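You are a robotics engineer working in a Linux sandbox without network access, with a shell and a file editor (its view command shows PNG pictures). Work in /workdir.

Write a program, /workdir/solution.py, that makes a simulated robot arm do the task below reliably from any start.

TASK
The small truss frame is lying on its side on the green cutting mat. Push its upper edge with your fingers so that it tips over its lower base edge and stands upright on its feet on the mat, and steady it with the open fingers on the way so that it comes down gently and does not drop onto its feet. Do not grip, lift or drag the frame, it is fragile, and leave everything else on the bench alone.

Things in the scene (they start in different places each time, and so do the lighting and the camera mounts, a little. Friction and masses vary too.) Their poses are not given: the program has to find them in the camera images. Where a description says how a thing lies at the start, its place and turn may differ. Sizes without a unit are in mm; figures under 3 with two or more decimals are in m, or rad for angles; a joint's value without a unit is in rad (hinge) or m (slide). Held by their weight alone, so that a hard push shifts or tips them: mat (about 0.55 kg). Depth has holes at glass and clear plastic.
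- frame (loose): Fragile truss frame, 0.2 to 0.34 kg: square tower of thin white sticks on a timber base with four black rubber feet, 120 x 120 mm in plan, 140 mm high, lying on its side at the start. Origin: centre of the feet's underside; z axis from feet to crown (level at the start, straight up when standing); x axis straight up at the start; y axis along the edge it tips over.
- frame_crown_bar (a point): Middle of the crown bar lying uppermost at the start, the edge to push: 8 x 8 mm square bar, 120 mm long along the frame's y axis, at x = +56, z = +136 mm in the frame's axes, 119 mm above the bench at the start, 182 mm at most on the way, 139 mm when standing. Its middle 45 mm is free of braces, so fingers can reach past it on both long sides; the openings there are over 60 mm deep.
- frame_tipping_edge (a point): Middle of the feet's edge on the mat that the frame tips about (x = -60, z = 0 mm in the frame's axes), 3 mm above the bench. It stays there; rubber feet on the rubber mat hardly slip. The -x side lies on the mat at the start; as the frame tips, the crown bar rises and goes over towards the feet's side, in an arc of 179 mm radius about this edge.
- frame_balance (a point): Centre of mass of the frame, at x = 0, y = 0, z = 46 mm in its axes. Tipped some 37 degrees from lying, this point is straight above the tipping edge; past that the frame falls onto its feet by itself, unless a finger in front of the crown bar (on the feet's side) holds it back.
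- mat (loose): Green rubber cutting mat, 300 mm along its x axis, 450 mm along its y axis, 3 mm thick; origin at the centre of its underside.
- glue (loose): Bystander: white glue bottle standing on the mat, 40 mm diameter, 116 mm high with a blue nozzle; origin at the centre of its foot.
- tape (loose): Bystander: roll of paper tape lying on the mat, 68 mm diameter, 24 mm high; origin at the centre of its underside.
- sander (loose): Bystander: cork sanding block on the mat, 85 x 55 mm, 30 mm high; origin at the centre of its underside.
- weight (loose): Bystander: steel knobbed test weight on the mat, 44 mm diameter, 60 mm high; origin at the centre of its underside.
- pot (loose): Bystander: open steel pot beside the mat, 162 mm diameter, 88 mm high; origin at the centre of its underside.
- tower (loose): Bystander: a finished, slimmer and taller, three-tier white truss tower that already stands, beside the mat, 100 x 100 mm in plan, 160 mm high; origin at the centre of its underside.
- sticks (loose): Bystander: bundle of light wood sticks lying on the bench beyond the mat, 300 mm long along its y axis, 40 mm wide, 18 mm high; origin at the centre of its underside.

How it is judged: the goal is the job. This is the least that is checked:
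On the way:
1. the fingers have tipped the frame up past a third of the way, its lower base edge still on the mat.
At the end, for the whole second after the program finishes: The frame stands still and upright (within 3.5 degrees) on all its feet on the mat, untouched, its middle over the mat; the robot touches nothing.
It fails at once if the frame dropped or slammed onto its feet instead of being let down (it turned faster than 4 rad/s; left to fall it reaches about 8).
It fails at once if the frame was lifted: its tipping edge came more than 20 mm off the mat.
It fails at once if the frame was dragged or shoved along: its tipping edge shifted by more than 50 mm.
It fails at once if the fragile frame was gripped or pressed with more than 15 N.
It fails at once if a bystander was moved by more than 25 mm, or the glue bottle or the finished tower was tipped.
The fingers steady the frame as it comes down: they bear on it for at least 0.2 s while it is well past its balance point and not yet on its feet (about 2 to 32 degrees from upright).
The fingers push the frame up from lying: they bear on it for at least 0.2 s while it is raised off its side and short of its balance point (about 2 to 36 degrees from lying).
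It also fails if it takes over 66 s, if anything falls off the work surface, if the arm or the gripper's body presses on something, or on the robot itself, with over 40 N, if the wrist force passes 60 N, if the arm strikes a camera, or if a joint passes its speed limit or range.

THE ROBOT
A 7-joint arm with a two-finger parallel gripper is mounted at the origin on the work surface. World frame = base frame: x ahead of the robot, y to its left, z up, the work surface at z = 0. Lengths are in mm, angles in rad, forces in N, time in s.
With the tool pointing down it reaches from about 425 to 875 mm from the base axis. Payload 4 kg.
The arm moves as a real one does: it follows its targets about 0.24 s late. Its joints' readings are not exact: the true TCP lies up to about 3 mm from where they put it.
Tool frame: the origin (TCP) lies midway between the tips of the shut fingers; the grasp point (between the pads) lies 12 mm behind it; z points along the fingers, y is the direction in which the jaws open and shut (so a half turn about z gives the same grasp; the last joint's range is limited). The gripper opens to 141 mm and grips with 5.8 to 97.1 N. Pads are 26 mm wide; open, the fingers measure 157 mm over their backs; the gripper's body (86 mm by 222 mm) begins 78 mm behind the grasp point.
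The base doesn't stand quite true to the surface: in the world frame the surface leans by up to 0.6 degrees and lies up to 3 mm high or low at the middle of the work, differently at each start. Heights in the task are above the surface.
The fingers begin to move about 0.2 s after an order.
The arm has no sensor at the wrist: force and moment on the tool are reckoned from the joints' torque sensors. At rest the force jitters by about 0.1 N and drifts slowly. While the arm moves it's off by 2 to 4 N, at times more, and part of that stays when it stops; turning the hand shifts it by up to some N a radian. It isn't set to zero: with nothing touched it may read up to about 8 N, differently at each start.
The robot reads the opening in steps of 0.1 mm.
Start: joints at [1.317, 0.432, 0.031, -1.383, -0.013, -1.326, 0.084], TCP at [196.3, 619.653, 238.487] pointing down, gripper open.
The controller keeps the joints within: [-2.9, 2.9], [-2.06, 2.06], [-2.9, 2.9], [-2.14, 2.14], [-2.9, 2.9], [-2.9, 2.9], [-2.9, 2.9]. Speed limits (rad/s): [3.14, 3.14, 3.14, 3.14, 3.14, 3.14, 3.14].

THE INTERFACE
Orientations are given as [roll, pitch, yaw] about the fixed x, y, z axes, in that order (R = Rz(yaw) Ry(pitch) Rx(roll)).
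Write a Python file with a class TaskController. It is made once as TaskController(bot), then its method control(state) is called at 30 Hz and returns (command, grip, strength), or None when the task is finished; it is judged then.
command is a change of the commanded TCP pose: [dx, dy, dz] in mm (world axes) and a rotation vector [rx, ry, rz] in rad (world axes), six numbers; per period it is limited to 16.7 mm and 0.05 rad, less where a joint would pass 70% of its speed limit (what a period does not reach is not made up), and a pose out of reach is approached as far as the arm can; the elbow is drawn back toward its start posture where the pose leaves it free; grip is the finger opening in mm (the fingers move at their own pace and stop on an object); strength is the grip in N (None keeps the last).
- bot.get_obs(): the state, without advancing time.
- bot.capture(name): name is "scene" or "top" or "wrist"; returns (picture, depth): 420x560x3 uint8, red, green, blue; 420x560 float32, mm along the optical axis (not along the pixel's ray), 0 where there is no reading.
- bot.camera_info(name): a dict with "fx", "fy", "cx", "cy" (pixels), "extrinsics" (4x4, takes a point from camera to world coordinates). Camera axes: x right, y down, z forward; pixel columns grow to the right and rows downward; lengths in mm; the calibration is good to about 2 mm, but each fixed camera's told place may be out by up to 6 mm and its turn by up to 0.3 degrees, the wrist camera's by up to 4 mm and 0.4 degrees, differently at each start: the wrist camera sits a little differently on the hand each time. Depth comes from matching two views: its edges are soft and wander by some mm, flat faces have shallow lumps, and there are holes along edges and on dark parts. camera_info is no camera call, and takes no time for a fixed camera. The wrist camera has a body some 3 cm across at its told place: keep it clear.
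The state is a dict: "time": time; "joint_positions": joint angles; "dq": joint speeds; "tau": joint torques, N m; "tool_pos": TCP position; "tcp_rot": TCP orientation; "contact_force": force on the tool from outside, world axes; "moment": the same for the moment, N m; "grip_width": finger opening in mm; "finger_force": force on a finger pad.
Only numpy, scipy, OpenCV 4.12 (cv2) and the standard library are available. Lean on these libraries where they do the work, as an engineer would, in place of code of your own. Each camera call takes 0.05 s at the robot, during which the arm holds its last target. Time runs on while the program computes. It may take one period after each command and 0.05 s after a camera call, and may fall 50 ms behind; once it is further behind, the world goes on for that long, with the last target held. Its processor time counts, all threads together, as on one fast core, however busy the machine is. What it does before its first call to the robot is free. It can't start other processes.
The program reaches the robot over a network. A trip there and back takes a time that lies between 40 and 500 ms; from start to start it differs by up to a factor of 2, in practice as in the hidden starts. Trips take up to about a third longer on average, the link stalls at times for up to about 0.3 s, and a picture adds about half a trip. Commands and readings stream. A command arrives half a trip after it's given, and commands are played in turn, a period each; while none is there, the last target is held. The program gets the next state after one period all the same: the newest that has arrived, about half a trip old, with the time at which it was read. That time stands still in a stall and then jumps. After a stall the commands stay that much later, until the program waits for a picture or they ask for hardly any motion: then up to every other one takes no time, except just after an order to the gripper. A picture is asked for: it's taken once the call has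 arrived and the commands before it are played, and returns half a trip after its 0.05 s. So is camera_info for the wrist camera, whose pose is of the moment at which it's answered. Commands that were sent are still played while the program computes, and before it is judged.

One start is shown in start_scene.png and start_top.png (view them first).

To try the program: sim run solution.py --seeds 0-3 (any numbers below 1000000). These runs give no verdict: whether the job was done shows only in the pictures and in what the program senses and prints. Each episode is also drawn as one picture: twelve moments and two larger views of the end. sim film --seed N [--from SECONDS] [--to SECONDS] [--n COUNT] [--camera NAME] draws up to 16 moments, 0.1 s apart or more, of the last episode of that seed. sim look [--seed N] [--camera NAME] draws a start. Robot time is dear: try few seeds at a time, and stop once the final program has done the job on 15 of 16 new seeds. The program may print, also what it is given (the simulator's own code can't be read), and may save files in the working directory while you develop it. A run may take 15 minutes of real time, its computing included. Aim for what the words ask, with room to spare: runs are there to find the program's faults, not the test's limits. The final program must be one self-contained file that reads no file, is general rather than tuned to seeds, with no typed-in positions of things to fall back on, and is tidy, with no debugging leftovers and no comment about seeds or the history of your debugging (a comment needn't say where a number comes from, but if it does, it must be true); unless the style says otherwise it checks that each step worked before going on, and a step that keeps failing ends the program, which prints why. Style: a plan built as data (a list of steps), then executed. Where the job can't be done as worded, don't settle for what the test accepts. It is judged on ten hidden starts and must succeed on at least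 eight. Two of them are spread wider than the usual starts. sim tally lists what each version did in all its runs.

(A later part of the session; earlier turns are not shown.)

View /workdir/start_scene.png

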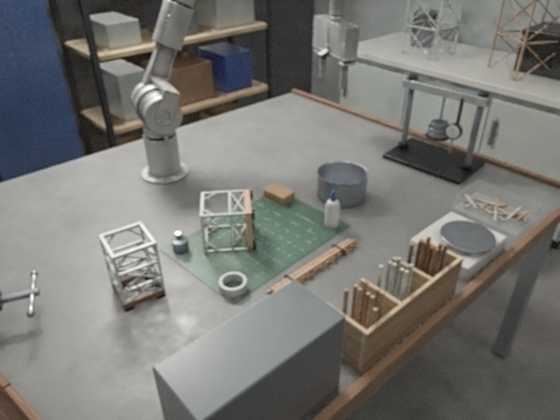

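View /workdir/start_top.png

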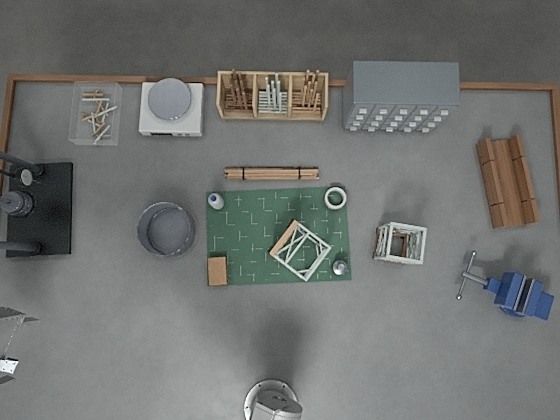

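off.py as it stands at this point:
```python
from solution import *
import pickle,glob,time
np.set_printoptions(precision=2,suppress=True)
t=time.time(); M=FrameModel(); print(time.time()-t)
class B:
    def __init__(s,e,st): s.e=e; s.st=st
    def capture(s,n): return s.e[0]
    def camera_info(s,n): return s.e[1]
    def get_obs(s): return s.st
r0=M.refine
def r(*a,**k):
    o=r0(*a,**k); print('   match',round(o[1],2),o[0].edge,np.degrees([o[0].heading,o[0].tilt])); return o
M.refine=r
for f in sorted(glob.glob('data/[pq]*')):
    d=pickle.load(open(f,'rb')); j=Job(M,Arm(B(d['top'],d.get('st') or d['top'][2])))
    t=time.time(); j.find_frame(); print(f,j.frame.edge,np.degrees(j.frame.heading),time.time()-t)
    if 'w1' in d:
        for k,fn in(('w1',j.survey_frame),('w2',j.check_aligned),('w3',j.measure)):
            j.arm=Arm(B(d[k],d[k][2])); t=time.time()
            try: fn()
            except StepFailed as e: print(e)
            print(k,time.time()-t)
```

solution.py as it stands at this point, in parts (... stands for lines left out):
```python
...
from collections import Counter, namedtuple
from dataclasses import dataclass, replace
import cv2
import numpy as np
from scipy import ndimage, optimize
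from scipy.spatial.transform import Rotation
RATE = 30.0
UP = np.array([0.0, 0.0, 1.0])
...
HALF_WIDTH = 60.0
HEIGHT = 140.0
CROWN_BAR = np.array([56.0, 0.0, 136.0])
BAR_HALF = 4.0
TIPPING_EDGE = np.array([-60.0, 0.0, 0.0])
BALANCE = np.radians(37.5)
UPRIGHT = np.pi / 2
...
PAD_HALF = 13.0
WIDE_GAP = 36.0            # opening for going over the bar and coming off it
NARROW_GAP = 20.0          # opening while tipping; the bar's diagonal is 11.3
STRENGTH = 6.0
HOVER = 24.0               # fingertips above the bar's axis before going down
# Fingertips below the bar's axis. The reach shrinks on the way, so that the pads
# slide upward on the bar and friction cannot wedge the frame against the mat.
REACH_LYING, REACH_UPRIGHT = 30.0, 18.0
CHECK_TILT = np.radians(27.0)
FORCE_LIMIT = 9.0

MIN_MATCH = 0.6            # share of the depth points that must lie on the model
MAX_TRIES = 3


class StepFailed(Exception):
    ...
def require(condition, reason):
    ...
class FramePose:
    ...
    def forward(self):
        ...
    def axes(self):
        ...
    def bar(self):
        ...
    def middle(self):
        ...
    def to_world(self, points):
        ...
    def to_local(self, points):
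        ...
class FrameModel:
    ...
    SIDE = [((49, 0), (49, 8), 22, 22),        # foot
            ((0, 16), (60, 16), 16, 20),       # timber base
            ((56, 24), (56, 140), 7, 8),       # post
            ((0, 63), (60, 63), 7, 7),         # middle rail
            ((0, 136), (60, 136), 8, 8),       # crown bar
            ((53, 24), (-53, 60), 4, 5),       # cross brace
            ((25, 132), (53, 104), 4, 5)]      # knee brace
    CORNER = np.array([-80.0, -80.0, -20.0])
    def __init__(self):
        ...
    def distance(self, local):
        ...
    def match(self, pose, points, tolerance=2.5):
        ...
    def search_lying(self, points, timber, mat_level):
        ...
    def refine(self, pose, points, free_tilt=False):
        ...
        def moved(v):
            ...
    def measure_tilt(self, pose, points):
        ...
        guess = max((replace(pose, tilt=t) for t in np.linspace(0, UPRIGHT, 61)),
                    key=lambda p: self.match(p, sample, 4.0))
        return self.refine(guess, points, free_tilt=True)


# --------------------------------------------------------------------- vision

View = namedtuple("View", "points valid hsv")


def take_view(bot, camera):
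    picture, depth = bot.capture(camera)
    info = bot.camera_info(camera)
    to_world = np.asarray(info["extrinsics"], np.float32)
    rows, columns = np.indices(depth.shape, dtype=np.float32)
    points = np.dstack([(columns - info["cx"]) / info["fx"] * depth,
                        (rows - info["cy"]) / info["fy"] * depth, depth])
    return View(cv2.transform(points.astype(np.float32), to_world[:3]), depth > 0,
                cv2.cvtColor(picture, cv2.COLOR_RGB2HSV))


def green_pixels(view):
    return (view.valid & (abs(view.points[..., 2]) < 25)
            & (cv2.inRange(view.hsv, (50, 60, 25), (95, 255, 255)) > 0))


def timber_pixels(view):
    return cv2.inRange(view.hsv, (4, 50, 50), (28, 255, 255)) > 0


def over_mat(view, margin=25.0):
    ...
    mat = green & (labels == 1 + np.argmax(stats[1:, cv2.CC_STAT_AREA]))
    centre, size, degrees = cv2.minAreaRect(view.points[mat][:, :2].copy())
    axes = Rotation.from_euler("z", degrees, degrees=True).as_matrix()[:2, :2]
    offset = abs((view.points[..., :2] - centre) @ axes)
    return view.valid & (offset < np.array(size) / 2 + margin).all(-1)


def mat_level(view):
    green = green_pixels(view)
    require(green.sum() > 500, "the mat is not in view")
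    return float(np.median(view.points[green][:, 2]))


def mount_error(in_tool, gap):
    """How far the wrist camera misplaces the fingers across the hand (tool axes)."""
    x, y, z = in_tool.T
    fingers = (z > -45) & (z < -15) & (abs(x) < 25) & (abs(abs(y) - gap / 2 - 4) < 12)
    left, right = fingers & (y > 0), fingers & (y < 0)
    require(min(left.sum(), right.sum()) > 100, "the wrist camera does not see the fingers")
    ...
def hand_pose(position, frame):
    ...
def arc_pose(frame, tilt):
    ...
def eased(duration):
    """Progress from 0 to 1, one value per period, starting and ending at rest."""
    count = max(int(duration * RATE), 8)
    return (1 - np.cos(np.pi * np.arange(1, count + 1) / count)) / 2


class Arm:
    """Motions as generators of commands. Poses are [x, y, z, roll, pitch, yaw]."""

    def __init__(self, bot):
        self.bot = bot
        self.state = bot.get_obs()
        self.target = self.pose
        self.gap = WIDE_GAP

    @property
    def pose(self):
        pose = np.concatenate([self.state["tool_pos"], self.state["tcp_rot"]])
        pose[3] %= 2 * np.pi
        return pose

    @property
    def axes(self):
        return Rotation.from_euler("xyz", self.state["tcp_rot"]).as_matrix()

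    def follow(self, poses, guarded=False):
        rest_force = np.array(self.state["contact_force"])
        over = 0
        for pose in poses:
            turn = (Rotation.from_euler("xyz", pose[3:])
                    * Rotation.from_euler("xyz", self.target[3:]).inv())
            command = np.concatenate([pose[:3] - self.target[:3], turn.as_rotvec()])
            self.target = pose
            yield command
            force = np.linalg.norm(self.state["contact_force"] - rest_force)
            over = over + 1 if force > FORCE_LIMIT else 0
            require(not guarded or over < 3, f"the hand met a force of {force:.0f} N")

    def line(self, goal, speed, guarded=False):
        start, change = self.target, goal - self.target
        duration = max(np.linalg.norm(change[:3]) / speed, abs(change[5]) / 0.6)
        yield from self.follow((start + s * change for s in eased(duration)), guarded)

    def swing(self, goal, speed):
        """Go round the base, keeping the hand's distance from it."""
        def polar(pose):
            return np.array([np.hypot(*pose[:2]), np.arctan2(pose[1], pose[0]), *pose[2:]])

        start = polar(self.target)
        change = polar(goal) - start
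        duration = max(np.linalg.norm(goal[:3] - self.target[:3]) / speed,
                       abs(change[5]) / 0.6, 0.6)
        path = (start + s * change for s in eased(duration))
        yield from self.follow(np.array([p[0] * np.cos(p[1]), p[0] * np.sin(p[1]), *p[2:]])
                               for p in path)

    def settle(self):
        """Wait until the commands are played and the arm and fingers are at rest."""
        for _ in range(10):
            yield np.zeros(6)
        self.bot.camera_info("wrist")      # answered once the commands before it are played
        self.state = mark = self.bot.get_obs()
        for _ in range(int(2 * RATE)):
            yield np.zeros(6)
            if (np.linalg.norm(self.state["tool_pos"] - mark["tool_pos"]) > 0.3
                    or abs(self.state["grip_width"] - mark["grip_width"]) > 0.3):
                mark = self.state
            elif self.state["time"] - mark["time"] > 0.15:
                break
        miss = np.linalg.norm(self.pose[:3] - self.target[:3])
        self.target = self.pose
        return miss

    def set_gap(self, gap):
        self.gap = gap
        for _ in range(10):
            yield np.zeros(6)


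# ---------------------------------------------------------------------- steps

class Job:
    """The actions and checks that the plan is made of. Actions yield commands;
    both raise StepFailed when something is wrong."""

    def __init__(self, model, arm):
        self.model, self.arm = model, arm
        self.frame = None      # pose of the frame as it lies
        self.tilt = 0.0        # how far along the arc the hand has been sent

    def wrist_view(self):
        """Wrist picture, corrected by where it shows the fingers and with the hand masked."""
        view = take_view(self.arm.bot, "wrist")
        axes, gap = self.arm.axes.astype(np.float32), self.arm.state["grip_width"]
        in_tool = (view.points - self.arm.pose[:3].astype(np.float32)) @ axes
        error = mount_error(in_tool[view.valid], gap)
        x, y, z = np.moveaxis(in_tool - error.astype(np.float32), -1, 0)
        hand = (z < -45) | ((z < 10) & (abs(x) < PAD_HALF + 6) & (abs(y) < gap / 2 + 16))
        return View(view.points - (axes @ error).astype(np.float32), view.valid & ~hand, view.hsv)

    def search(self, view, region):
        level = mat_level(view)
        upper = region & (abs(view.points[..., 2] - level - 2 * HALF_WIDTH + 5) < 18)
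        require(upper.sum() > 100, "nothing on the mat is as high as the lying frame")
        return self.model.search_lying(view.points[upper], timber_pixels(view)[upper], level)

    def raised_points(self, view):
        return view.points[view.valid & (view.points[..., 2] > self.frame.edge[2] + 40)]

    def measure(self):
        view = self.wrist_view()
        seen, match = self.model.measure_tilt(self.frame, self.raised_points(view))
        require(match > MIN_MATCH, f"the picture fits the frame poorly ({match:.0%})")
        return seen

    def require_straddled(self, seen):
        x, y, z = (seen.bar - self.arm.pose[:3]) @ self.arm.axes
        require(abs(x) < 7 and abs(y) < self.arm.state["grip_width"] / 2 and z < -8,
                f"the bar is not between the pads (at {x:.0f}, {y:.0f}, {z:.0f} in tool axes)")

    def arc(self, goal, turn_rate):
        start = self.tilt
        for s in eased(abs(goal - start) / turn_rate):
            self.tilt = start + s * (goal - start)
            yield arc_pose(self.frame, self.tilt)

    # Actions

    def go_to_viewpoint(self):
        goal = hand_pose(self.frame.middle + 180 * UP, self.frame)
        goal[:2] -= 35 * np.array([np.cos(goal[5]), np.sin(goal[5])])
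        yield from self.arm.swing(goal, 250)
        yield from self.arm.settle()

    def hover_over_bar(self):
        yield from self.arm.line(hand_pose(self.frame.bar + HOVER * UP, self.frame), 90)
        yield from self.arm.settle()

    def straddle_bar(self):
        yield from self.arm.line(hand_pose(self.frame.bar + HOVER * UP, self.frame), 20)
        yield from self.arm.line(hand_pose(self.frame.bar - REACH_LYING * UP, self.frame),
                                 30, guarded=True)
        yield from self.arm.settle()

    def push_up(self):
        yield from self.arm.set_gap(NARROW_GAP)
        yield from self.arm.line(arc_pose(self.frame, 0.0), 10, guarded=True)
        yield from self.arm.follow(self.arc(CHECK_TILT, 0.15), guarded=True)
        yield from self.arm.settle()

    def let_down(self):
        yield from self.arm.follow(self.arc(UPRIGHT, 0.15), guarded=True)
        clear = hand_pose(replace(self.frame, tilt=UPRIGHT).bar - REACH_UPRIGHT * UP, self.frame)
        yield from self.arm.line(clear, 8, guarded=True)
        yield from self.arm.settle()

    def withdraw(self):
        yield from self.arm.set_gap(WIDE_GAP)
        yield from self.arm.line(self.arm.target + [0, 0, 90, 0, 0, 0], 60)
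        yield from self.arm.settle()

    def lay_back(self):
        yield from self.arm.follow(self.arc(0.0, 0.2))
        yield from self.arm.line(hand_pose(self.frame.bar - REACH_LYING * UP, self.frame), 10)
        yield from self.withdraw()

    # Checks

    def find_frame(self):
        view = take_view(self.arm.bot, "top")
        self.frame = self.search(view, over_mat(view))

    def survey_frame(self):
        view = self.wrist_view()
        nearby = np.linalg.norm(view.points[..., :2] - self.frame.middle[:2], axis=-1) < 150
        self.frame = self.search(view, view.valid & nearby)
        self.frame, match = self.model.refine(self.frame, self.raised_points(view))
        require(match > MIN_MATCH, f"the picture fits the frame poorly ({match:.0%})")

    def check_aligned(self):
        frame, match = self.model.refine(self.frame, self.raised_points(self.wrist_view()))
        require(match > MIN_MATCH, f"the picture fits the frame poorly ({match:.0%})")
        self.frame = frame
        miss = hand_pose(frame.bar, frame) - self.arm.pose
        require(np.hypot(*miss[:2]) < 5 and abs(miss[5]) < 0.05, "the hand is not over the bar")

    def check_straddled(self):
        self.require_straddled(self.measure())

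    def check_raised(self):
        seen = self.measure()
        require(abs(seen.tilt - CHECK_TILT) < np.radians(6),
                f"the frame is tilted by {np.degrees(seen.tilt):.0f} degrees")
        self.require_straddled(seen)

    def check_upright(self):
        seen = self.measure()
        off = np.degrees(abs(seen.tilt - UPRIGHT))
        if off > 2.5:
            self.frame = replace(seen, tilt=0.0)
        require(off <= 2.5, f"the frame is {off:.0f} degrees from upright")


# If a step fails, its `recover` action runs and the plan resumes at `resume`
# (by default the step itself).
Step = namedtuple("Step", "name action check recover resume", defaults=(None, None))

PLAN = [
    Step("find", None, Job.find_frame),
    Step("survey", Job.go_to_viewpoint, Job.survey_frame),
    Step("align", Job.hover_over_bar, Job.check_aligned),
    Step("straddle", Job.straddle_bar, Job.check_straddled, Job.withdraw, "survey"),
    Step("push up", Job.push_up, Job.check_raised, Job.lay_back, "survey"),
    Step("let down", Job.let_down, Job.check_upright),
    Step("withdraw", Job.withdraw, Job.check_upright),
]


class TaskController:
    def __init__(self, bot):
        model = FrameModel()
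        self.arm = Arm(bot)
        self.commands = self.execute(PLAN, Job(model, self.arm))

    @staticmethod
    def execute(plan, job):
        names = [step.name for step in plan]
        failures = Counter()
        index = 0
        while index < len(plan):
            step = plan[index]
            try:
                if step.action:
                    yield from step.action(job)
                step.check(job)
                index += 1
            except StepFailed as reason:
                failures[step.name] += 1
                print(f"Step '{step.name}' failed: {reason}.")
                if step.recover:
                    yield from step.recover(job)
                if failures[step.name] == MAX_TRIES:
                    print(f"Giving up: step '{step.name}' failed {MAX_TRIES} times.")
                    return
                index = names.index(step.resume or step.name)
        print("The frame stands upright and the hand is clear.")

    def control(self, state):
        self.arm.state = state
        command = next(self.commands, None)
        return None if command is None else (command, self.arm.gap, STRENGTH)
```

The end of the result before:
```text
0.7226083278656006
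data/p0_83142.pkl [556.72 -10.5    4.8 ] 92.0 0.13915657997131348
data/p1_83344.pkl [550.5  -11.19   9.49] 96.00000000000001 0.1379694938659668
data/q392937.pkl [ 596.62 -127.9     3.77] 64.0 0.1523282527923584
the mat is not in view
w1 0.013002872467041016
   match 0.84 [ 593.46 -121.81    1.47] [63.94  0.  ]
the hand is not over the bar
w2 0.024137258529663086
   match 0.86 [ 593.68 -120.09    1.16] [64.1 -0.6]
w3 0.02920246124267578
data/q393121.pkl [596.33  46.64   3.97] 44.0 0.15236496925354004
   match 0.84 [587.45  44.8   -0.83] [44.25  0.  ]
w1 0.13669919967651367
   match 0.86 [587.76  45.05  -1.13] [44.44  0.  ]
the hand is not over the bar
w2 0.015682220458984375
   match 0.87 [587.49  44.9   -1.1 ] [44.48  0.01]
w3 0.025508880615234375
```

```bash
cd /workdir; for s in 10 11 12 13 14 15 16 17 18 19 20 21; do sim look --seed $s --camera top >/dev/null; done; python3 -c "
import cv2,numpy as np,glob
ims=[]
for i in range(1,19):
  c=cv2.imread('pics/look_%d.png'%i); h=cv2.cvtColor(c,cv2.COLOR_BGR2HSV)
  f=c.astype('f4')+1; g=2*f[...,1]/(f[...,0]+f[...,2]); g0=np.median(g[100:350,100:450]); 
  m=g/g0>1.12
  r=m[140:300,180:400]
  print(i,round(float(g0),2),np.percentile((g/g0)[140:300,180:400][r],[10,50,90]).round(2),np.percentile(h[140:300,180:400][r],[10,50,90],axis=0).T.tolist(),np.percentile((g/g0)[300:370,100:450],[1,99]).round(2))
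  if i>6: ims.append(np.vstack([c[110:310,110:460],cv2.cvtColor(m[110:310,110:460].astype('uint8')*255,cv2.COLOR_GRAY2BGR)]))
cv2.imwrite('v.png',np.vstack([np.hstack(ims[k:k+4]) for k in (0,4,8)]))
"
```

View /workdir/v.png

```text
1 1.01 [1.16 1.22 1.26] [[74.0, 76.0, 76.0], [52.0, 67.0, 75.0], [68.0, 95.0, 107.0]] [0.99 1.01]
2 1.01 [1.17 1.23 1.26] [[74.0, 75.0, 76.0], [54.0, 68.0, 73.0], [75.0, 107.0, 116.0]] [0.99 1.  ]
3 1.02 [1.16 1.2  1.23] [[73.0, 73.0, 74.0], [51.0, 62.0, 68.0], [83.0, 110.0, 120.0]] [0.99 1.01]
4 1.01 [1.18 1.25 1.28] [[75.0, 76.0, 76.0], [57.0, 73.0, 79.0], [80.0, 110.0, 120.0]] [0.99 1.01]
5 1.03 [1.15 1.19 1.22] [[74.0, 76.0, 76.0], [52.0, 63.0, 70.0], [81.0, 96.0, 114.0]] [0.99 1.01]
6 0.99 [1.15 1.2  1.22] [[76.0, 77.0, 78.0], [46.0, 57.0, 63.0], [83.0, 111.0, 124.0]] [0.99 1.01]
7 1.01 [1.16 1.21 1.23] [[74.0, 76.0, 76.0], [50.0, 62.0, 67.0], [73.0, 94.0, 105.0]] [0.99 1.01]
8 1.04 [1.15 1.19 1.21] [[74.0, 75.0, 76.0], [57.0, 66.0, 71.0], [80.0, 104.0, 113.0]] [0.99 1.01]
9 1.03 [1.16 1.2  1.23] [[74.0, 75.0, 76.0], [55.0, 65.0, 71.0], [78.0, 105.0, 116.0]] [0.99 1.01]
10 1.03 [1.14 1.2  1.24] [[74.0, 75.0, 76.0], [52.0, 64.0, 73.0], [79.0, 104.0, 119.0]] [0.99 1.01]
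11 1.01 [1.14 1.19 1.22] [[74.0, 75.0, 76.0], [46.0, 58.0, 66.0], [69.0, 94.0, 109.0]] [0.99 1.01]
12 1.04 [1.13 1.15 1.17] [[74.0, 76.0, 76.0], [50.0, 56.0, 62.0], [98.0, 124.0, 133.0]] [0.98 1.01]
13 1.05 [1.16 1.2  1.24] [[73.0, 74.0, 75.0], [58.0, 69.0, 77.0], [76.0, 102.0, 114.0]] [0.99 1.04]
14 1.02 [1.15 1.19 1.21] [[76.0, 77.0, 78.0], [52.0, 62.0, 68.0], [76.0, 98.0, 106.0]] [0.99 1.  ]
15 1.04 [1.16 1.22 1.25] [[75.0, 76.0, 76.0], [58.0, 71.0, 78.0], [85.0, 103.0, 124.0]] [0.99 1.01]
16 1.02 [1.14 1.17 1.19] [[76.0, 76.0, 77.0], [51.0, 59.0, 64.0], [84.0, 105.0, 115.0]] [0.99 1.01]
17 0.99 [1.17 1.23 1.25] [[76.0, 77.0, 78.0], [50.0, 66.0, 71.0], [75.0, 95.0, 104.0]] [0.99 1.01]
18 1.02 [1.14 1.19 1.23] [[73.0, 73.0, 74.0], [46.0, 59.0, 69.0], [78.0, 110.0, 124.0]] [0.99 1.01]
```

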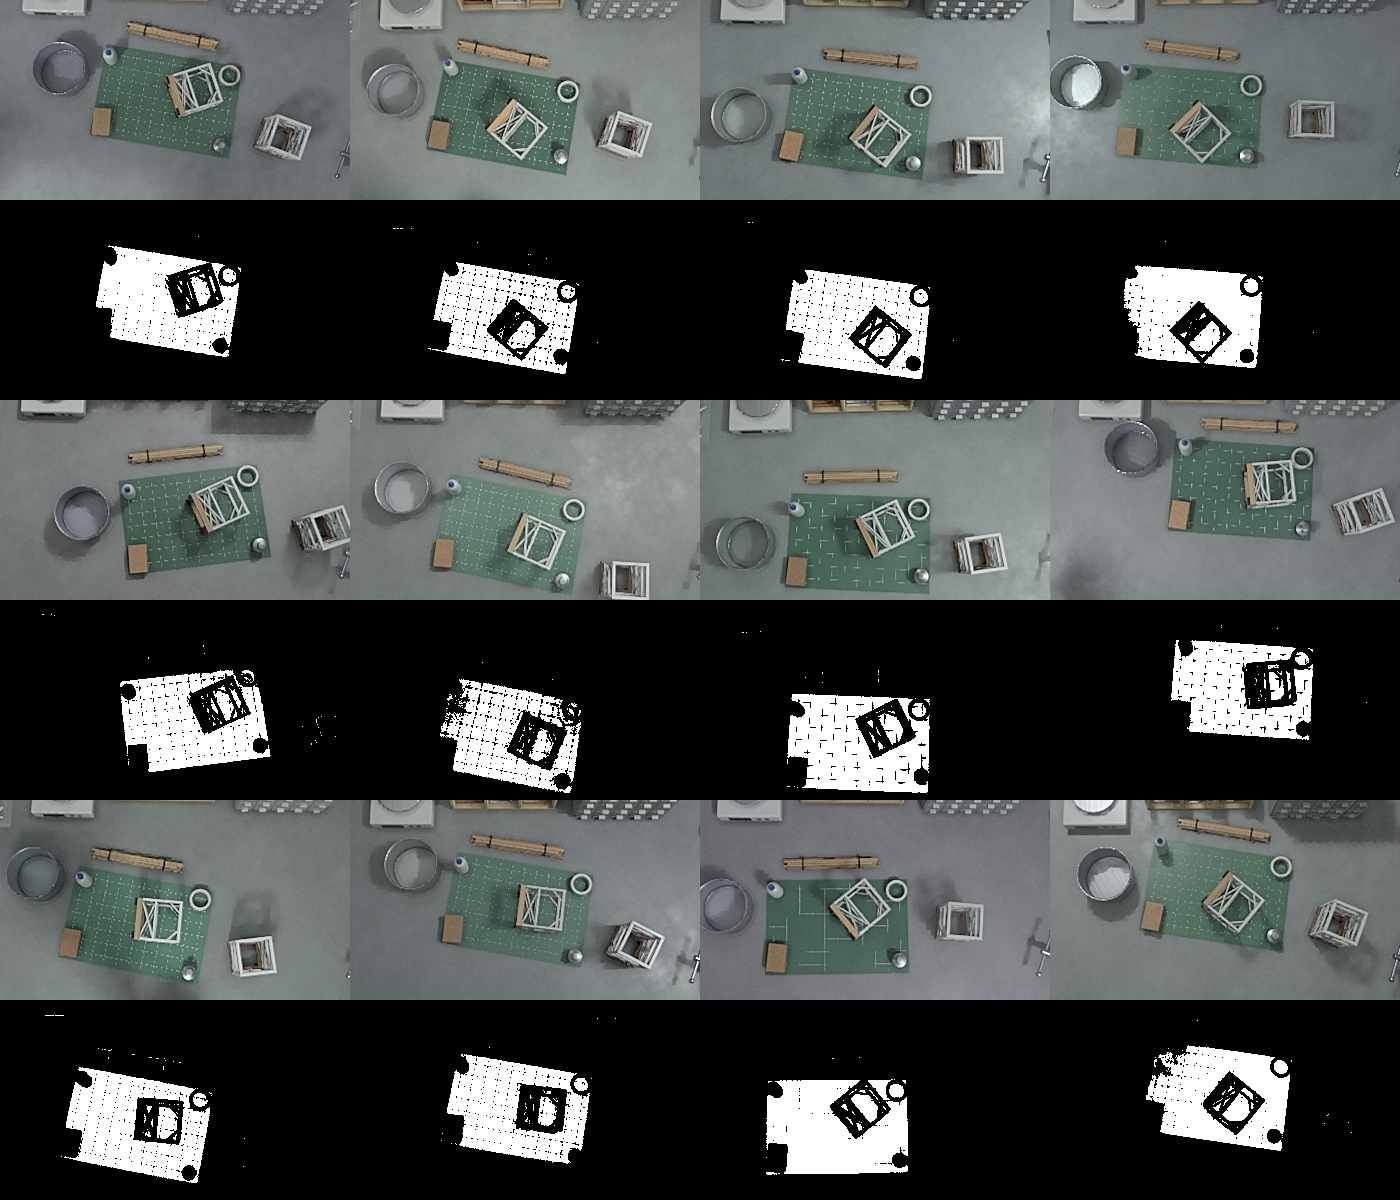

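```bash
cd /workdir; python3 - <<'E'
s=open('solution.py').read()
def rep(a,b):
    global s
    assert s.count(a)==1,a
    s=s.replace(a,b)
rep('"points valid hsv"','"points valid picture"')
rep('''to_world[:3]), depth > 0,
                cv2.cvtColor(picture, cv2.COLOR_RGB2HSV))''','''to_world[:3]), depth > 0, picture)''')
rep('''def green_pixels(view):
    return (view.valid & (abs(view.points[..., 2]) < 25)
            & (cv2.inRange(view.hsv, (50, 60, 25), (95, 255, 255)) > 0))
''','''def bench_pixels(view):
    return view.valid & (abs(view.points[..., 2]) < 25)


def green_pixels(view):
    """Pixels at bench height that are greener than the bench is in this light."""
    red, green, blue = cv2.split(view.picture.astype(np.float32) + 1)
    greenness = green / (red + blue)
    bench = bench_pixels(view)
    require(bench.any(), "the bench is not in view")
    return bench & (greenness > 1.09 * np.median(greenness[bench]))
''')
rep('''    return cv2.inRange(view.hsv, (4, 50, 50), (28, 255, 255)) > 0''','''    hsv = cv2.cvtColor(view.picture, cv2.COLOR_RGB2HSV)
    return cv2.inRange(hsv, (4, 40, 50), (30, 255, 255)) > 0''')
rep('''def mat_level(view):
    green = green_pixels(view)
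    require(green.sum() > 500, "the mat is not in view")
    return float(np.median(view.points[green][:, 2]))


''','')
rep('''        level = mat_level(view)
''','''        ground = region & bench_pixels(view)
        require(ground.sum() > 500, "the mat is not in view")
        level = float(np.median(view.points[ground][:, 2]))
''')
rep("view.valid & ~hand, view.hsv)","view.valid & ~hand,\n                    view.picture)")
rep('''        miss = np.linalg.norm(self.pose[:3] - self.target[:3])
        self.target = self.pose
        return miss
''','''        self.target = self.pose
''')
rep('''    def arc(self, goal, turn_rate):
        start = self.tilt
        for s in eased(abs(goal - start) / turn_rate):
            self.tilt = start + s * (goal - start)
            yield arc_pose(self.frame, self.tilt)
''','''    def tip_to(self, goal, guarded=True):
        """Move the hand onto the bar's arc and along it to the given tilt."""
        def arc(start):
            for s in eased(abs(goal - start) / TIPPING_RATE):
                self.tilt = start + s * (goal - start)
                yield arc_pose(self.frame, self.tilt)

        yield from self.arm.line(arc_pose(self.frame, self.tilt), 10, guarded)
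        yield from self.arm.follow(arc(self.tilt), guarded)
''')
rep('''        yield from self.arm.line(arc_pose(self.frame, 0.0), 10, guarded=True)
        yield from self.arm.follow(self.arc(CHECK_TILT, 0.15), guarded=True)
''','''        yield from self.tip_to(CHECK_TILT)
''')
rep("yield from self.arm.follow(self.arc(UPRIGHT, 0.15), guarded=True)","yield from self.tip_to(UPRIGHT)")
rep("yield from self.arm.follow(self.arc(0.0, 0.2))","yield from self.tip_to(0.0, guarded=False)")
rep('''        yield from self.arm.line(self.arm.target + [0, 0, 90, 0, 0, 0], 60)
''','''        goal = self.arm.target.copy()
        goal[2] = self.frame.edge[2] + HEIGHT + 70
        yield from self.arm.line(goal, 60)
''')
rep('''        seen = self.measure()
        off = np.degrees(abs(seen.tilt - UPRIGHT))
        if off > 2.5:
            self.frame = replace(seen, tilt=0.0)
        require(off <= 2.5,''','''        off = np.degrees(abs(self.measure().tilt - UPRIGHT))
        require(off < 2.5,''')
rep('''    # Checks
''','''    def replan_arc(self):
        yield from self.arm.settle()
        seen = self.measure()
        self.require_straddled(seen)
        self.frame, self.tilt = replace(seen, tilt=0.0), min(seen.tilt, UPRIGHT)

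    # Checks
''')
rep('Job.let_down, Job.check_upright)','Job.let_down, Job.check_upright, Job.replan_arc)')
rep("FORCE_LIMIT = 9.0","TIPPING_RATE = 0.15        # mean turn rate of the frame\nFORCE_LIMIT = 9.0          # change of the force on the hand that stops a guarded move")
a=s.index("    @staticmethod\n    def execute"); b=s.index("    def control(self")
s=s[:a]+'''    @staticmethod
    def execute(plan, job):
        names = [step.name for step in plan]
        failures = Counter()
        index = 0
        while index < len(plan):
            step = plan[index]
            try:
                if step.action:
                    yield from step.action(job)
                step.check(job)
                index += 1
                continue
            except StepFailed as reason:
                print(f"Step '{step.name}' failed: {reason}.")
            try:
                if step.recover:
                    yield from step.recover(job)
                failures[step.name] += 1
                require(failures[step.name] < MAX_TRIES, f"it failed {MAX_TRIES} times")
            except StepFailed as reason:
                print(f"Giving up on step '{step.name}': {reason}.")
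                return
            index = names.index(step.resume or step.name)
        print("The frame stands upright and the hand is clear.")

'''+s[b:]
open('solution.py','w').write(s)
E
python3 off.py
cat > wrap.txt <<'E'

import pickle,time as _t
np.set_printoptions(precision=1,suppress=True)
_TC=TaskController
class TaskController(_TC):
    def __init__(s,bot):
        s.log=[]; s.views=[]
        r0=FrameModel.refine
        def r(m,*a,**k):
            o=r0(m,*a,**k); p=o[0]
            print('t=%.1f match %.2f'%(s.arm.state['time'],o[1]),p.edge,np.degrees([p.heading,p.tilt]),'bar',(p.bar-s.arm.pose[:3])@s.arm.axes); return o
        FrameModel.refine=r
        global mount_error
        m0=mount_error
        def mount_error(*a):
            e=m0(*a)
            if not s.views: print('mount',e)
            s.views.append(1); return e
        s0=FrameModel.search_lying
        def sl(*a):
            p=s0(*a); print('search',p.edge,round(np.degrees(p.heading))); return p
        FrameModel.search_lying=sl
        super().__init__(bot)
    def control(s,st):
        o=super().control(st)
        s.log.append([st['time'],*st['tool_pos'],*st['contact_force'],st['finger_force'],st['grip_width'],*s.arm.target[:3],*st['joint_positions']])
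        if o is None:
            L=np.array(s.log); np.save('data/log%d.npy'%(int(_t.time()*1000)%10**7),L)
            m=L[:,8]<21
            if m.any(): print('maxdF %.1f pad %.2f'%(np.linalg.norm(L[m,4:7]-L[m,4:7][0],axis=1).max(),L[:,7].max()),'j4',L[:,15].min().round(2))
        return o
E
cat solution.py wrap.txt > dev.py; sim run dev.py --seeds 2-3
```

```text
0.8442261219024658
data/p0_83142.pkl [556.72 -10.5    4.18] 92.0 0.17113304138183594
data/p1_83344.pkl [550.5  -11.19   8.85] 96.00000000000001 0.17249464988708496
data/q392937.pkl [ 596.62 -127.9     3.27] 64.0 0.18866777420043945
   match 0.83 [ 593.09 -121.23    0.71] [63.81  0.  ]
w1 0.1703052520751953
   match 0.84 [ 593.44 -121.82    1.44] [64.  0.]
the hand is not over the bar
w2 0.0188753604888916
   match 0.86 [ 593.58 -120.21    1.15] [64.04 -0.53]
w3 0.03465700149536133
data/q393121.pkl [596.33  45.66   3.46] 44.0 0.18433761596679688
   match 0.84 [587.49  44.88  -0.82] [44.26  0.  ]
w1 0.16595792770385742
   match 0.86 [587.8   44.92  -1.13] [44.35  0.  ]
the hand is not over the bar
w2 0.01745772361755371
   match 0.87 [587.48  44.92  -1.08] [44.49 -0.01]
w3 0.03150629997253418
seed 2: ran (32.72 s, 0.38 s of it while the program computed)
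  peaks (forces smoothed over 0.04 s; joint_speed as a share of its limit): {'wrist_N': 3.19, 'joint_speed': 0.12}
  printed:
    search [596.3  45.7   3.5] 44
    mount [-4.8 -1.   0. ]
    search [586.   44.7  -1.2] 44
    t=4.5 match 0.79 [585.9  43.7  -1.1] [44.6  0. ] bar [ 30.   74.3 128.8]
    t=8.0 match 0.87 [587.7  44.7  -1.2] [44.3  0. ] bar [-0.5 -2.3 24.1]
    t=11.0 match 0.85 [587.4  44.5  -2. ] [44.5  0.4] bar [  0.6  -0.2 -30.1]
    t=15.9 match 0.87 [584.5  42.7  -1.2] [44.7 26.9] bar [ -0.2   8.6 -26.5]
    t=25.0 match 0.84 [597.5  55.5  -0.2] [44.8 87.5] bar [ -2.2  -8.8 -23.7]
    t=28.0 match 0.60 [586.9  38.3   2.6] [46.4 87.3] bar [-0.4 11.4 64.7]
    Step 'withdraw' failed: the picture fits the frame poorly (60%).
    t=29.5 match 0.60 [586.9  38.    2.9] [46.7 87.5] bar [-0.6 11.2 65. ]
    Step 'withdraw' failed: the picture fits the frame poorly (60%).
    t=31.1 match 0.59 [585.4  39.    2.7] [45.6 87.4] bar [-0.5 11.9 65.1]
    Step 'withdraw' failed: the picture fits the frame poorly (59%).
    Giving up on step 'withdraw': it failed 3 times.
    maxdF 4.3 pad 1.41 j4 -1.94
seed 3: ran (36.32 s, 0.36 s of it while the program computed)
  peaks (forces smoothed over 0.04 s; joint_speed as a share of its limit): {'wrist_N': 7.06, 'joint_speed': 0.19}
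  printed:
    search [ 596.6 -127.9    3.3] 64
    mount [-0.3  0.1  0. ]
    search [ 594.2 -122.     0.9] 64
    t=4.6 match 0.79 [ 593.1 -121.2    0.4] [64.7  0. ] bar [ 28.7  60.5 130.8]
    t=7.9 match 0.85 [ 592.8 -121.5    0.6] [64.1  0. ] bar [-1.7  0.1 23.8]
    t=11.0 match 0.85 [ 593.3 -121.3    0.3] [64.1 -0.2] bar [  0.6   0.  -29.4]
    t=16.0 match 0.86 [ 591.2 -123.7    0.6] [64.4 26.5] bar [ -0.    8.6 -25.7]
    t=25.6 match 0.83 [ 601.6 -100.6    0.4] [64.4 84.8] bar [ -1.8  -9.8 -27.9]
    Step 'let down' failed: the frame is 5 degrees from upright.
    t=26.5 match 0.82 [ 601.5 -100.7    0.4] [64.5 84.8] bar [ -1.9  -9.7 -27.7]
    t=29.6 match 0.83 [609.  -82.4   0.5] [64.5 85.4] bar [ -1.7  -9.6 -27.3]
    Step 'let down' failed: the frame is 5 degrees from upright.
    t=30.8 match 0.82 [609.9 -80.7   0.7] [65.3 85.3] bar [ -2.   -9.7 -27.5]
    t=33.9 match 0.83 [618.  -62.    0.8] [65.5 85.3] bar [ -1.5  -9.8 -27.4]
    Step 'let down' failed: the frame is 5 degrees from upright.
    t=34.8 match 0.84 [617.8 -62.    0.8] [65.6 85.3] bar [ -2.1  -9.8 -27.2]
    Giving up on step 'let down': it failed 3 times.
    maxdF 7.7 pad 2.34 j4 -1.73
seed 2 drawn, picture: /workdir/pics/film_6_2.png
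seed 3 drawn, picture: /workdir/pics/film_6_3.png
2 run
```

View /workdir/pics/film_6_3.png

```bash
cd /workdir; python3 -c "
import numpy as np,glob
np.set_printoptions(precision=2,suppress=True,linewidth=150)
for f in sorted(glob.glob('data/log*')):
  L=np.load(f);print(f); m=(L[:,0]>11)&(L[:,0]<26);print(L[m][::8,:9])
"; sim film --seed 3 --from 16 --to 26 --n 12 --camera wrist
```

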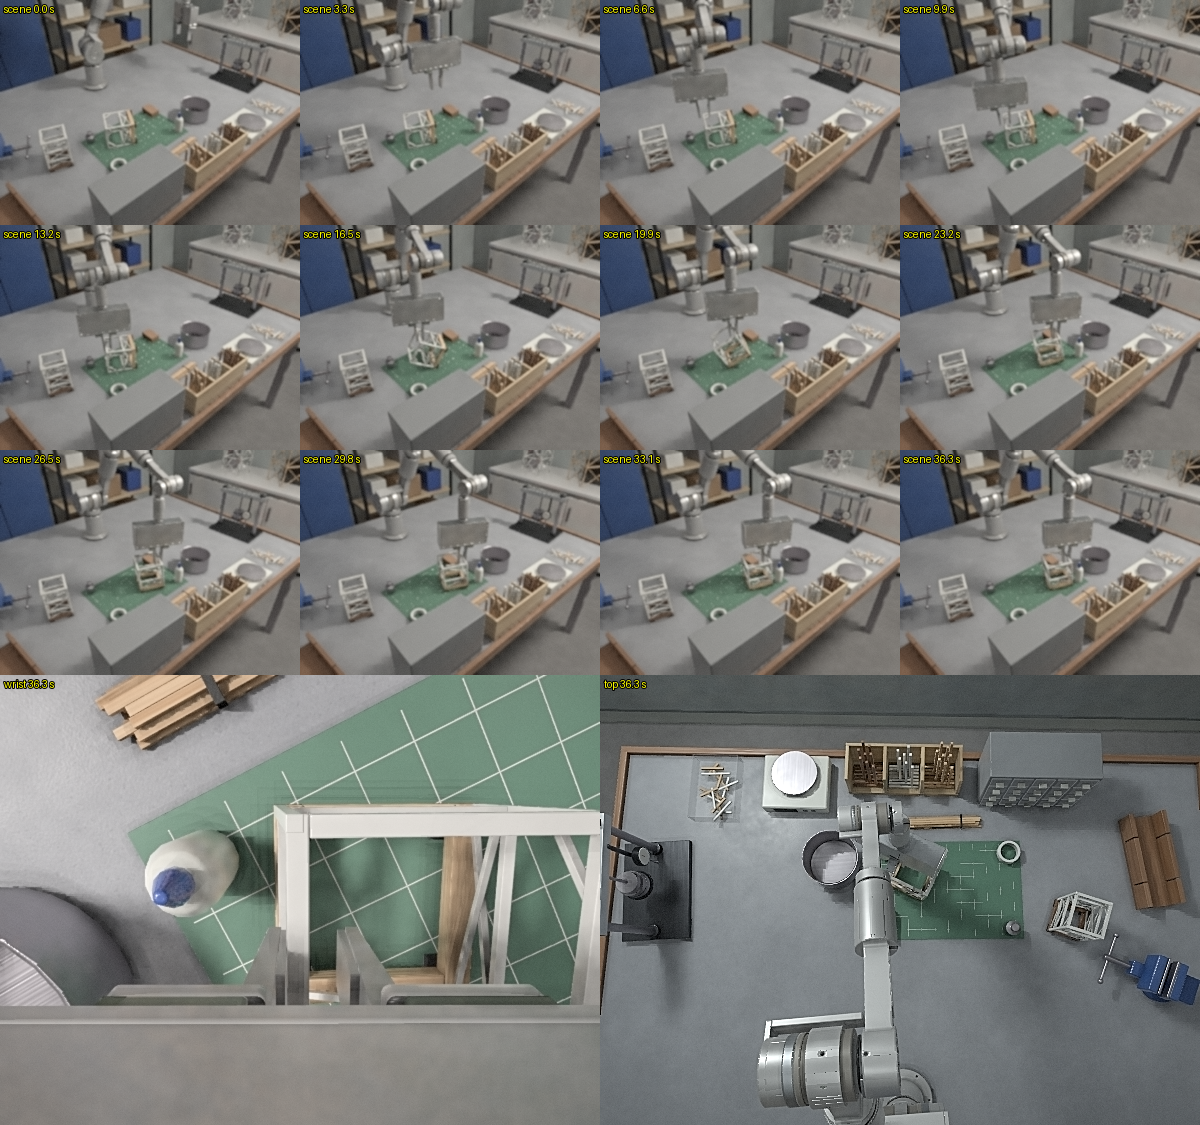

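```text
data/log4716461.npy
[[ 11.26 490.28 -49.84  84.66  -1.31  -1.67  -2.84   0.    35.96]
 [ 11.53 490.25 -50.11  84.62  -1.71  -2.09  -2.8    0.    35.52]
 [ 11.79 490.21 -50.17  84.47  -1.28  -1.95  -2.54   0.    20.13]
 [ 12.06 490.52 -49.21  84.36  -1.14  -2.32  -3.1    0.    19.98]
 [ 12.32 492.75 -47.75  84.38  -1.88  -2.22  -3.89   0.    19.98]
 [ 12.59 494.66 -46.33  85.18  -2.79  -2.46  -4.9    0.    19.98]
 [ 12.86 494.79 -45.23  86.86  -3.91  -2.92  -3.8    0.27  19.98]
 [ 13.12 497.97 -43.8   90.69  -4.09  -2.46  -4.95   0.3   19.98]
 [ 13.39 502.81 -39.24  98.02  -4.    -3.05  -4.5    0.52  19.98]
 [ 13.65 507.92 -33.93 105.18  -2.04  -2.31  -4.     0.89  19.98]
 [ 13.93 514.01 -27.77 112.7   -3.53  -3.87  -3.27   1.12  19.98]
 [ 14.19 520.49 -21.28 119.77  -4.03  -3.9   -2.34   1.    19.98]
 [ 14.46 527.18 -14.4  126.57  -2.06  -2.42  -5.7    0.21  19.98]
 [ 14.72 532.62  -8.78 131.53  -2.49  -2.59  -4.77   0.32  19.98]
 [ 14.98 536.93  -4.84 134.16  -3.63  -1.29  -3.54   0.28  19.98]
 [ 15.25 540.19  -1.61 136.25  -2.33  -2.09  -4.09   0.23  19.98]
 [ 15.52 541.72   0.29 137.26  -2.77  -1.22  -2.66   0.18  19.98]
 [ 16.16 542.02   0.27 137.22  -3.44  -0.97  -2.78   0.2   19.98]
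 [ 16.43 542.07   0.26 137.19  -2.82  -1.01  -3.26   0.2   19.98]
 [ 16.68 542.18   0.33 137.12  -2.8   -1.2   -3.37   0.18  19.98]
 [ 16.96 542.16   0.41 137.04  -2.72  -1.99  -3.54   0.18  19.98]
 [ 17.19 542.37   0.68 137.34  -2.73  -1.65  -5.     0.09  19.98]
 [ 17.49 544.74   2.89 139.47  -2.05  -2.62  -5.58   0.07  19.98]
 [ 17.75 547.47   4.74 142.13  -2.48  -1.19  -5.37   0.06  19.98]
 [ 18.02 551.02   7.57 144.26  -2.23  -2.76  -3.82   0.1   19.98]
 [ 18.28 554.84  11.94 145.12  -2.34  -1.47  -3.54   0.06  19.98]
 [ 18.56 559.84  17.11 147.06  -2.93  -1.54  -4.46   0.03  19.98]
 [ 18.82 564.82  22.   149.1   -2.44  -0.95  -3.58   0.    19.98]
 [ 18.97 567.54  24.61 150.23  -3.2   -0.84  -4.5    0.    19.98]
 [ 19.36 575.44  31.68 152.62  -2.14  -1.93  -4.72   0.08  19.98]
 [ 19.62 579.99  36.55 153.69  -3.96  -1.46  -3.41   0.1   19.98]
 [ 19.89 586.66  43.2  154.33  -2.05  -1.39  -4.86   0.13  19.98]
 [ 20.16 594.32  50.72 154.29  -3.54  -1.55  -4.45   0.15  19.98]
 [ 20.42 601.96  58.17 153.6   -2.98  -2.3   -3.96   0.17  19.98]
 [ 20.68 609.83  65.83 152.21  -2.18  -1.84  -4.7    0.2   19.98]
 [ 20.95 617.33  73.26 150.    -2.83  -1.32  -5.37   0.44  19.98]
 [ 21.22 623.79  80.12 147.13  -2.73  -2.22  -5.39   0.85  19.98]
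 [ 21.48 630.37  86.7  144.24  -2.7   -2.43  -4.78   0.96  19.98]
 [ 21.76 637.94  93.61 140.64  -2.88  -2.15  -6.16   0.97  19.98]
 [ 22.02 644.16  99.39 136.91  -2.93  -3.05  -5.68   0.95  19.98]
 [ 22.29 649.47 104.49 133.1   -3.11  -1.84  -5.08   0.96  19.98]
 [ 22.55 653.89 108.77 129.51  -2.5   -2.84  -5.93   0.93  19.98]
 [ 22.82 657.84 112.63 125.96  -2.83  -1.73  -5.28   0.93  19.98]
 [ 23.07 660.78 115.5  123.1   -3.35  -2.44  -4.58   0.93  19.98]
 [ 23.36 663.36 118.02 120.44  -3.5   -1.06  -5.37   0.95  19.98]
 [ 23.62 665.07 119.68 118.6   -3.1   -1.55  -5.46   0.93  19.98]
 [ 23.89 666.12 120.72 117.42  -2.85  -2.38  -3.62   0.93  19.98]
 [ 24.16 667.33 121.65 117.06  -2.39  -1.76  -4.91   0.94  19.98]
 [ 24.43 669.6  123.72 117.01  -3.01  -2.68  -5.36   0.95  19.98]
 [ 24.69 670.6  124.98 116.98  -2.55  -3.24  -5.21   1.01  19.98]
 [ 25.43 670.82 125.33 117.    -2.78  -3.2   -5.67   1.03  19.98]
 [ 25.69 670.77 125.33 116.98  -3.19  -3.61  -5.83   1.07  21.02]
 [ 25.96 670.8  125.37 116.98  -2.33  -2.83  -5.46   1.11  35.82]]
data/log4718591.npy
[[  11.03  533.27 -243.74   86.43    1.49   -1.26    1.04    0.     35.96]
 [  11.55  533.14 -243.69   85.95    1.16   -1.38    0.49    0.     35.96]
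 [  11.82  533.07 -243.66   85.67    0.78   -1.5     0.33    0.     20.28]
 [  12.08  533.6  -242.74   85.92    1.2    -1.89    0.23    0.     19.98]
 [  12.35  535.1  -240.13   86.67    0.91   -2.15    0.08    0.     19.98]
 [  12.62  536.15 -238.49   87.23    1.34   -1.73   -1.29    0.     19.98]
 [  12.88  535.93 -237.19   88.87    0.56   -1.83   -1.19    0.25   19.98]
 [  13.14  536.24 -234.01   92.7     0.51   -1.9    -1.56    0.39   19.98]
 [  13.41  539.02 -229.14   98.99    0.67   -1.93   -1.31    0.28   19.98]
 [  13.68  543.01 -223.23  106.22    0.12   -2.36   -0.4     0.3    19.98]
 [  13.95  546.9  -215.75  113.65   -0.15   -2.25    0.17    0.55   19.98]
 [  14.2   550.81 -208.07  120.2     0.98   -2.65    0.37    0.54   19.98]
 [  14.48  555.12 -199.28  126.75   -0.53   -1.41   -0.39    0.38   19.98]
 [  14.75  558.65 -191.83  131.8    -0.23   -2.41   -0.48    0.26   19.98]
 [  14.93  560.76 -187.43  134.53    0.36   -2.32   -0.63    0.16   19.98]
 [  15.28  563.58 -181.55  137.76    0.8    -2.07    0.33    0.18   19.98]
 [  15.55  564.32 -179.94  138.74    1.16   -2.74   -1.2     0.08   19.98]
 [  15.88  564.85 -178.99  139.45    2.4    -2.56    0.02    0.07   19.98]
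 [  16.4   564.86 -178.99  139.54    2.27   -2.86    0.18    0.07   19.98]
 [  16.67  564.85 -178.99  139.54    2.02   -2.77    0.13    0.07   19.98]
 [  16.92  564.8  -178.98  139.54    1.61   -2.58    0.05    0.07   19.98]
 [  17.2   565.34 -178.06  139.97    1.93   -1.54    0.63    0.14   19.98]
 [  17.47  566.16 -176.31  140.63    0.68   -2.04    0.07    0.16   19.98]
 [  17.73  567.64 -173.2   142.2     1.46   -1.96   -0.08    0.07   19.98]
 [  18.    569.64 -169.01  144.03    0.88   -2.28   -0.37    0.06   19.98]
 [  18.27  572.1  -163.98  146.07    1.81   -2.63    0.08    0.04   19.98]
 [  18.52  574.94 -158.22  148.18    1.51   -3.1    -1.01    0.02   19.98]
 [  18.8   578.37 -151.22  150.44    2.1    -1.83   -0.62    0.     19.98]
 [  19.06  582.13 -143.99  152.49    1.11   -2.71    0.11    0.     19.98]
 [  19.33  585.07 -138.24  154.71    1.39   -2.23    0.8     0.07   19.98]
 [  19.59  587.5  -132.22  156.44    0.62   -3.12   -3.01    0.92   19.98]
 [  19.87  591.44 -124.76  156.73    2.12   -1.95   -0.8     0.97   19.98]
 [  20.12  595.94 -115.74  156.15    0.84   -3.29   -2.95    0.98   19.98]
 [  20.4   601.35 -103.09  155.32    1.29   -1.89   -2.53    0.99   19.98]
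 [  20.67  605.87  -94.4   153.99    0.47   -2.75   -1.81    0.99   19.98]
 [  20.93  610.48  -84.65  152.31    1.69   -1.53    0.12    0.53   19.98]
 [  21.2   615.22  -75.26  149.73    1.89   -1.3     1.18    0.29   19.98]
 [  21.47  619.56  -66.57  146.37    0.58   -0.96    1.14    0.37   19.98]
 [  21.73  623.53  -58.44  142.77    2.44   -0.52    2.26    0.48   19.98]
 [  21.99  627.09  -51.17  139.19    1.77   -0.91    0.27    0.57   19.98]
 [  22.27  630.46  -44.26  135.29    2.36   -0.19    2.59    0.8    19.98]
 [  22.53  633.23  -38.52  131.53    2.05   -1.07    2.64    0.92   19.98]
 [  22.8   635.58  -33.64  128.07    1.81    0.65    2.14    0.99   19.98]
 [  23.07  637.54  -29.68  125.      3.45    0.52    3.1     1.27   19.98]
 [  23.33  639.19  -26.31  122.55    3.33    0.16    4.31    1.59   19.98]
 [  23.6   640.38  -23.8   120.65    2.89    1.22    4.29    1.89   19.98]
 [  23.87  641.11  -22.17  119.4     2.57    1.74    6.07    2.1    19.98]
 [  24.12  641.37  -21.71  118.99    3.03    2.56    6.47    2.34   19.98]
 [  24.4   641.79  -20.94  118.45    2.12    2.08    4.91    1.81   19.98]
 [  24.66  642.22  -19.79  117.8     1.88   -0.6     1.44    0.73   19.98]
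 [  25.02  642.9   -18.21  118.2     1.16   -0.45   -0.2     0.27   19.98]
 [  25.28  643.34  -17.36  118.47    1.31   -0.5    -0.44    0.27   19.98]
 [  25.55  643.45  -17.13  118.58    1.14   -0.88   -0.53    0.32   19.98]]
picture: /workdir/pics/part_0_3.png
```

View /workdir/pics/part_0_3.png

```bash
cd /workdir; sim film --seed 3 --from 19 --to 26 --n 6 --camera scene;  sim film --seed 2 --from 24 --to 29 --n 12 --camera wrist
```

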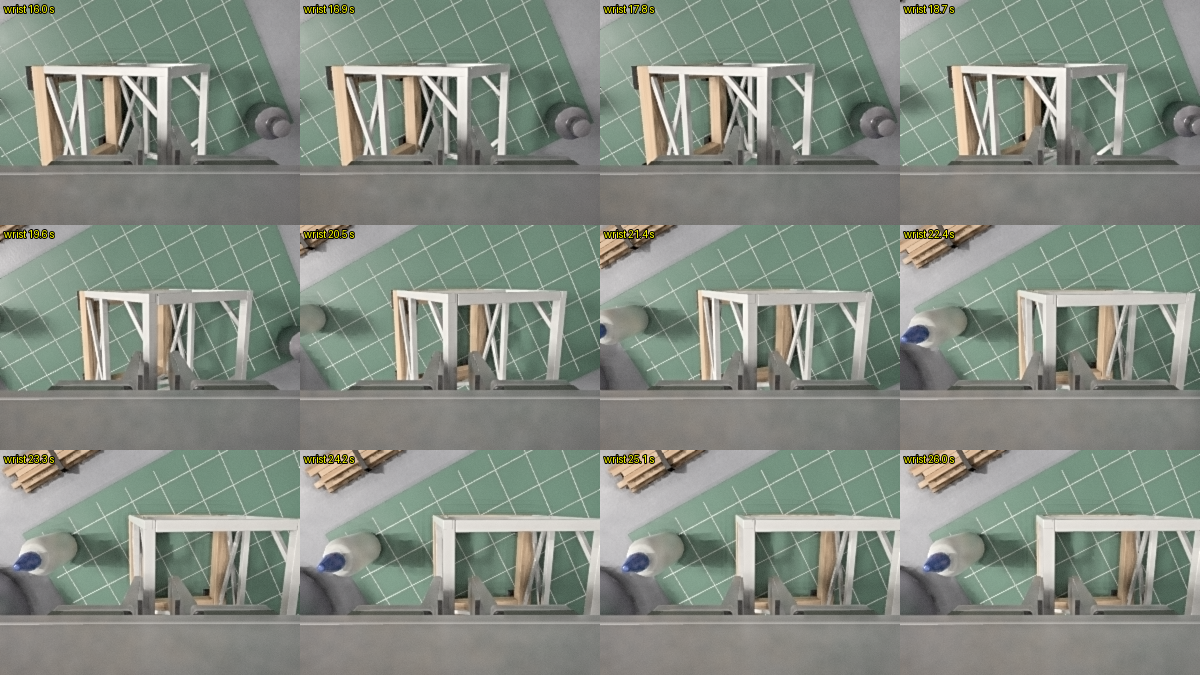

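```text
picture: /workdir/pics/part_1_3.png
picture: /workdir/pics/part_2_2.png
```

View /workdir/pics/part_2_2.png

View /workdir/pics/film_6_2.png

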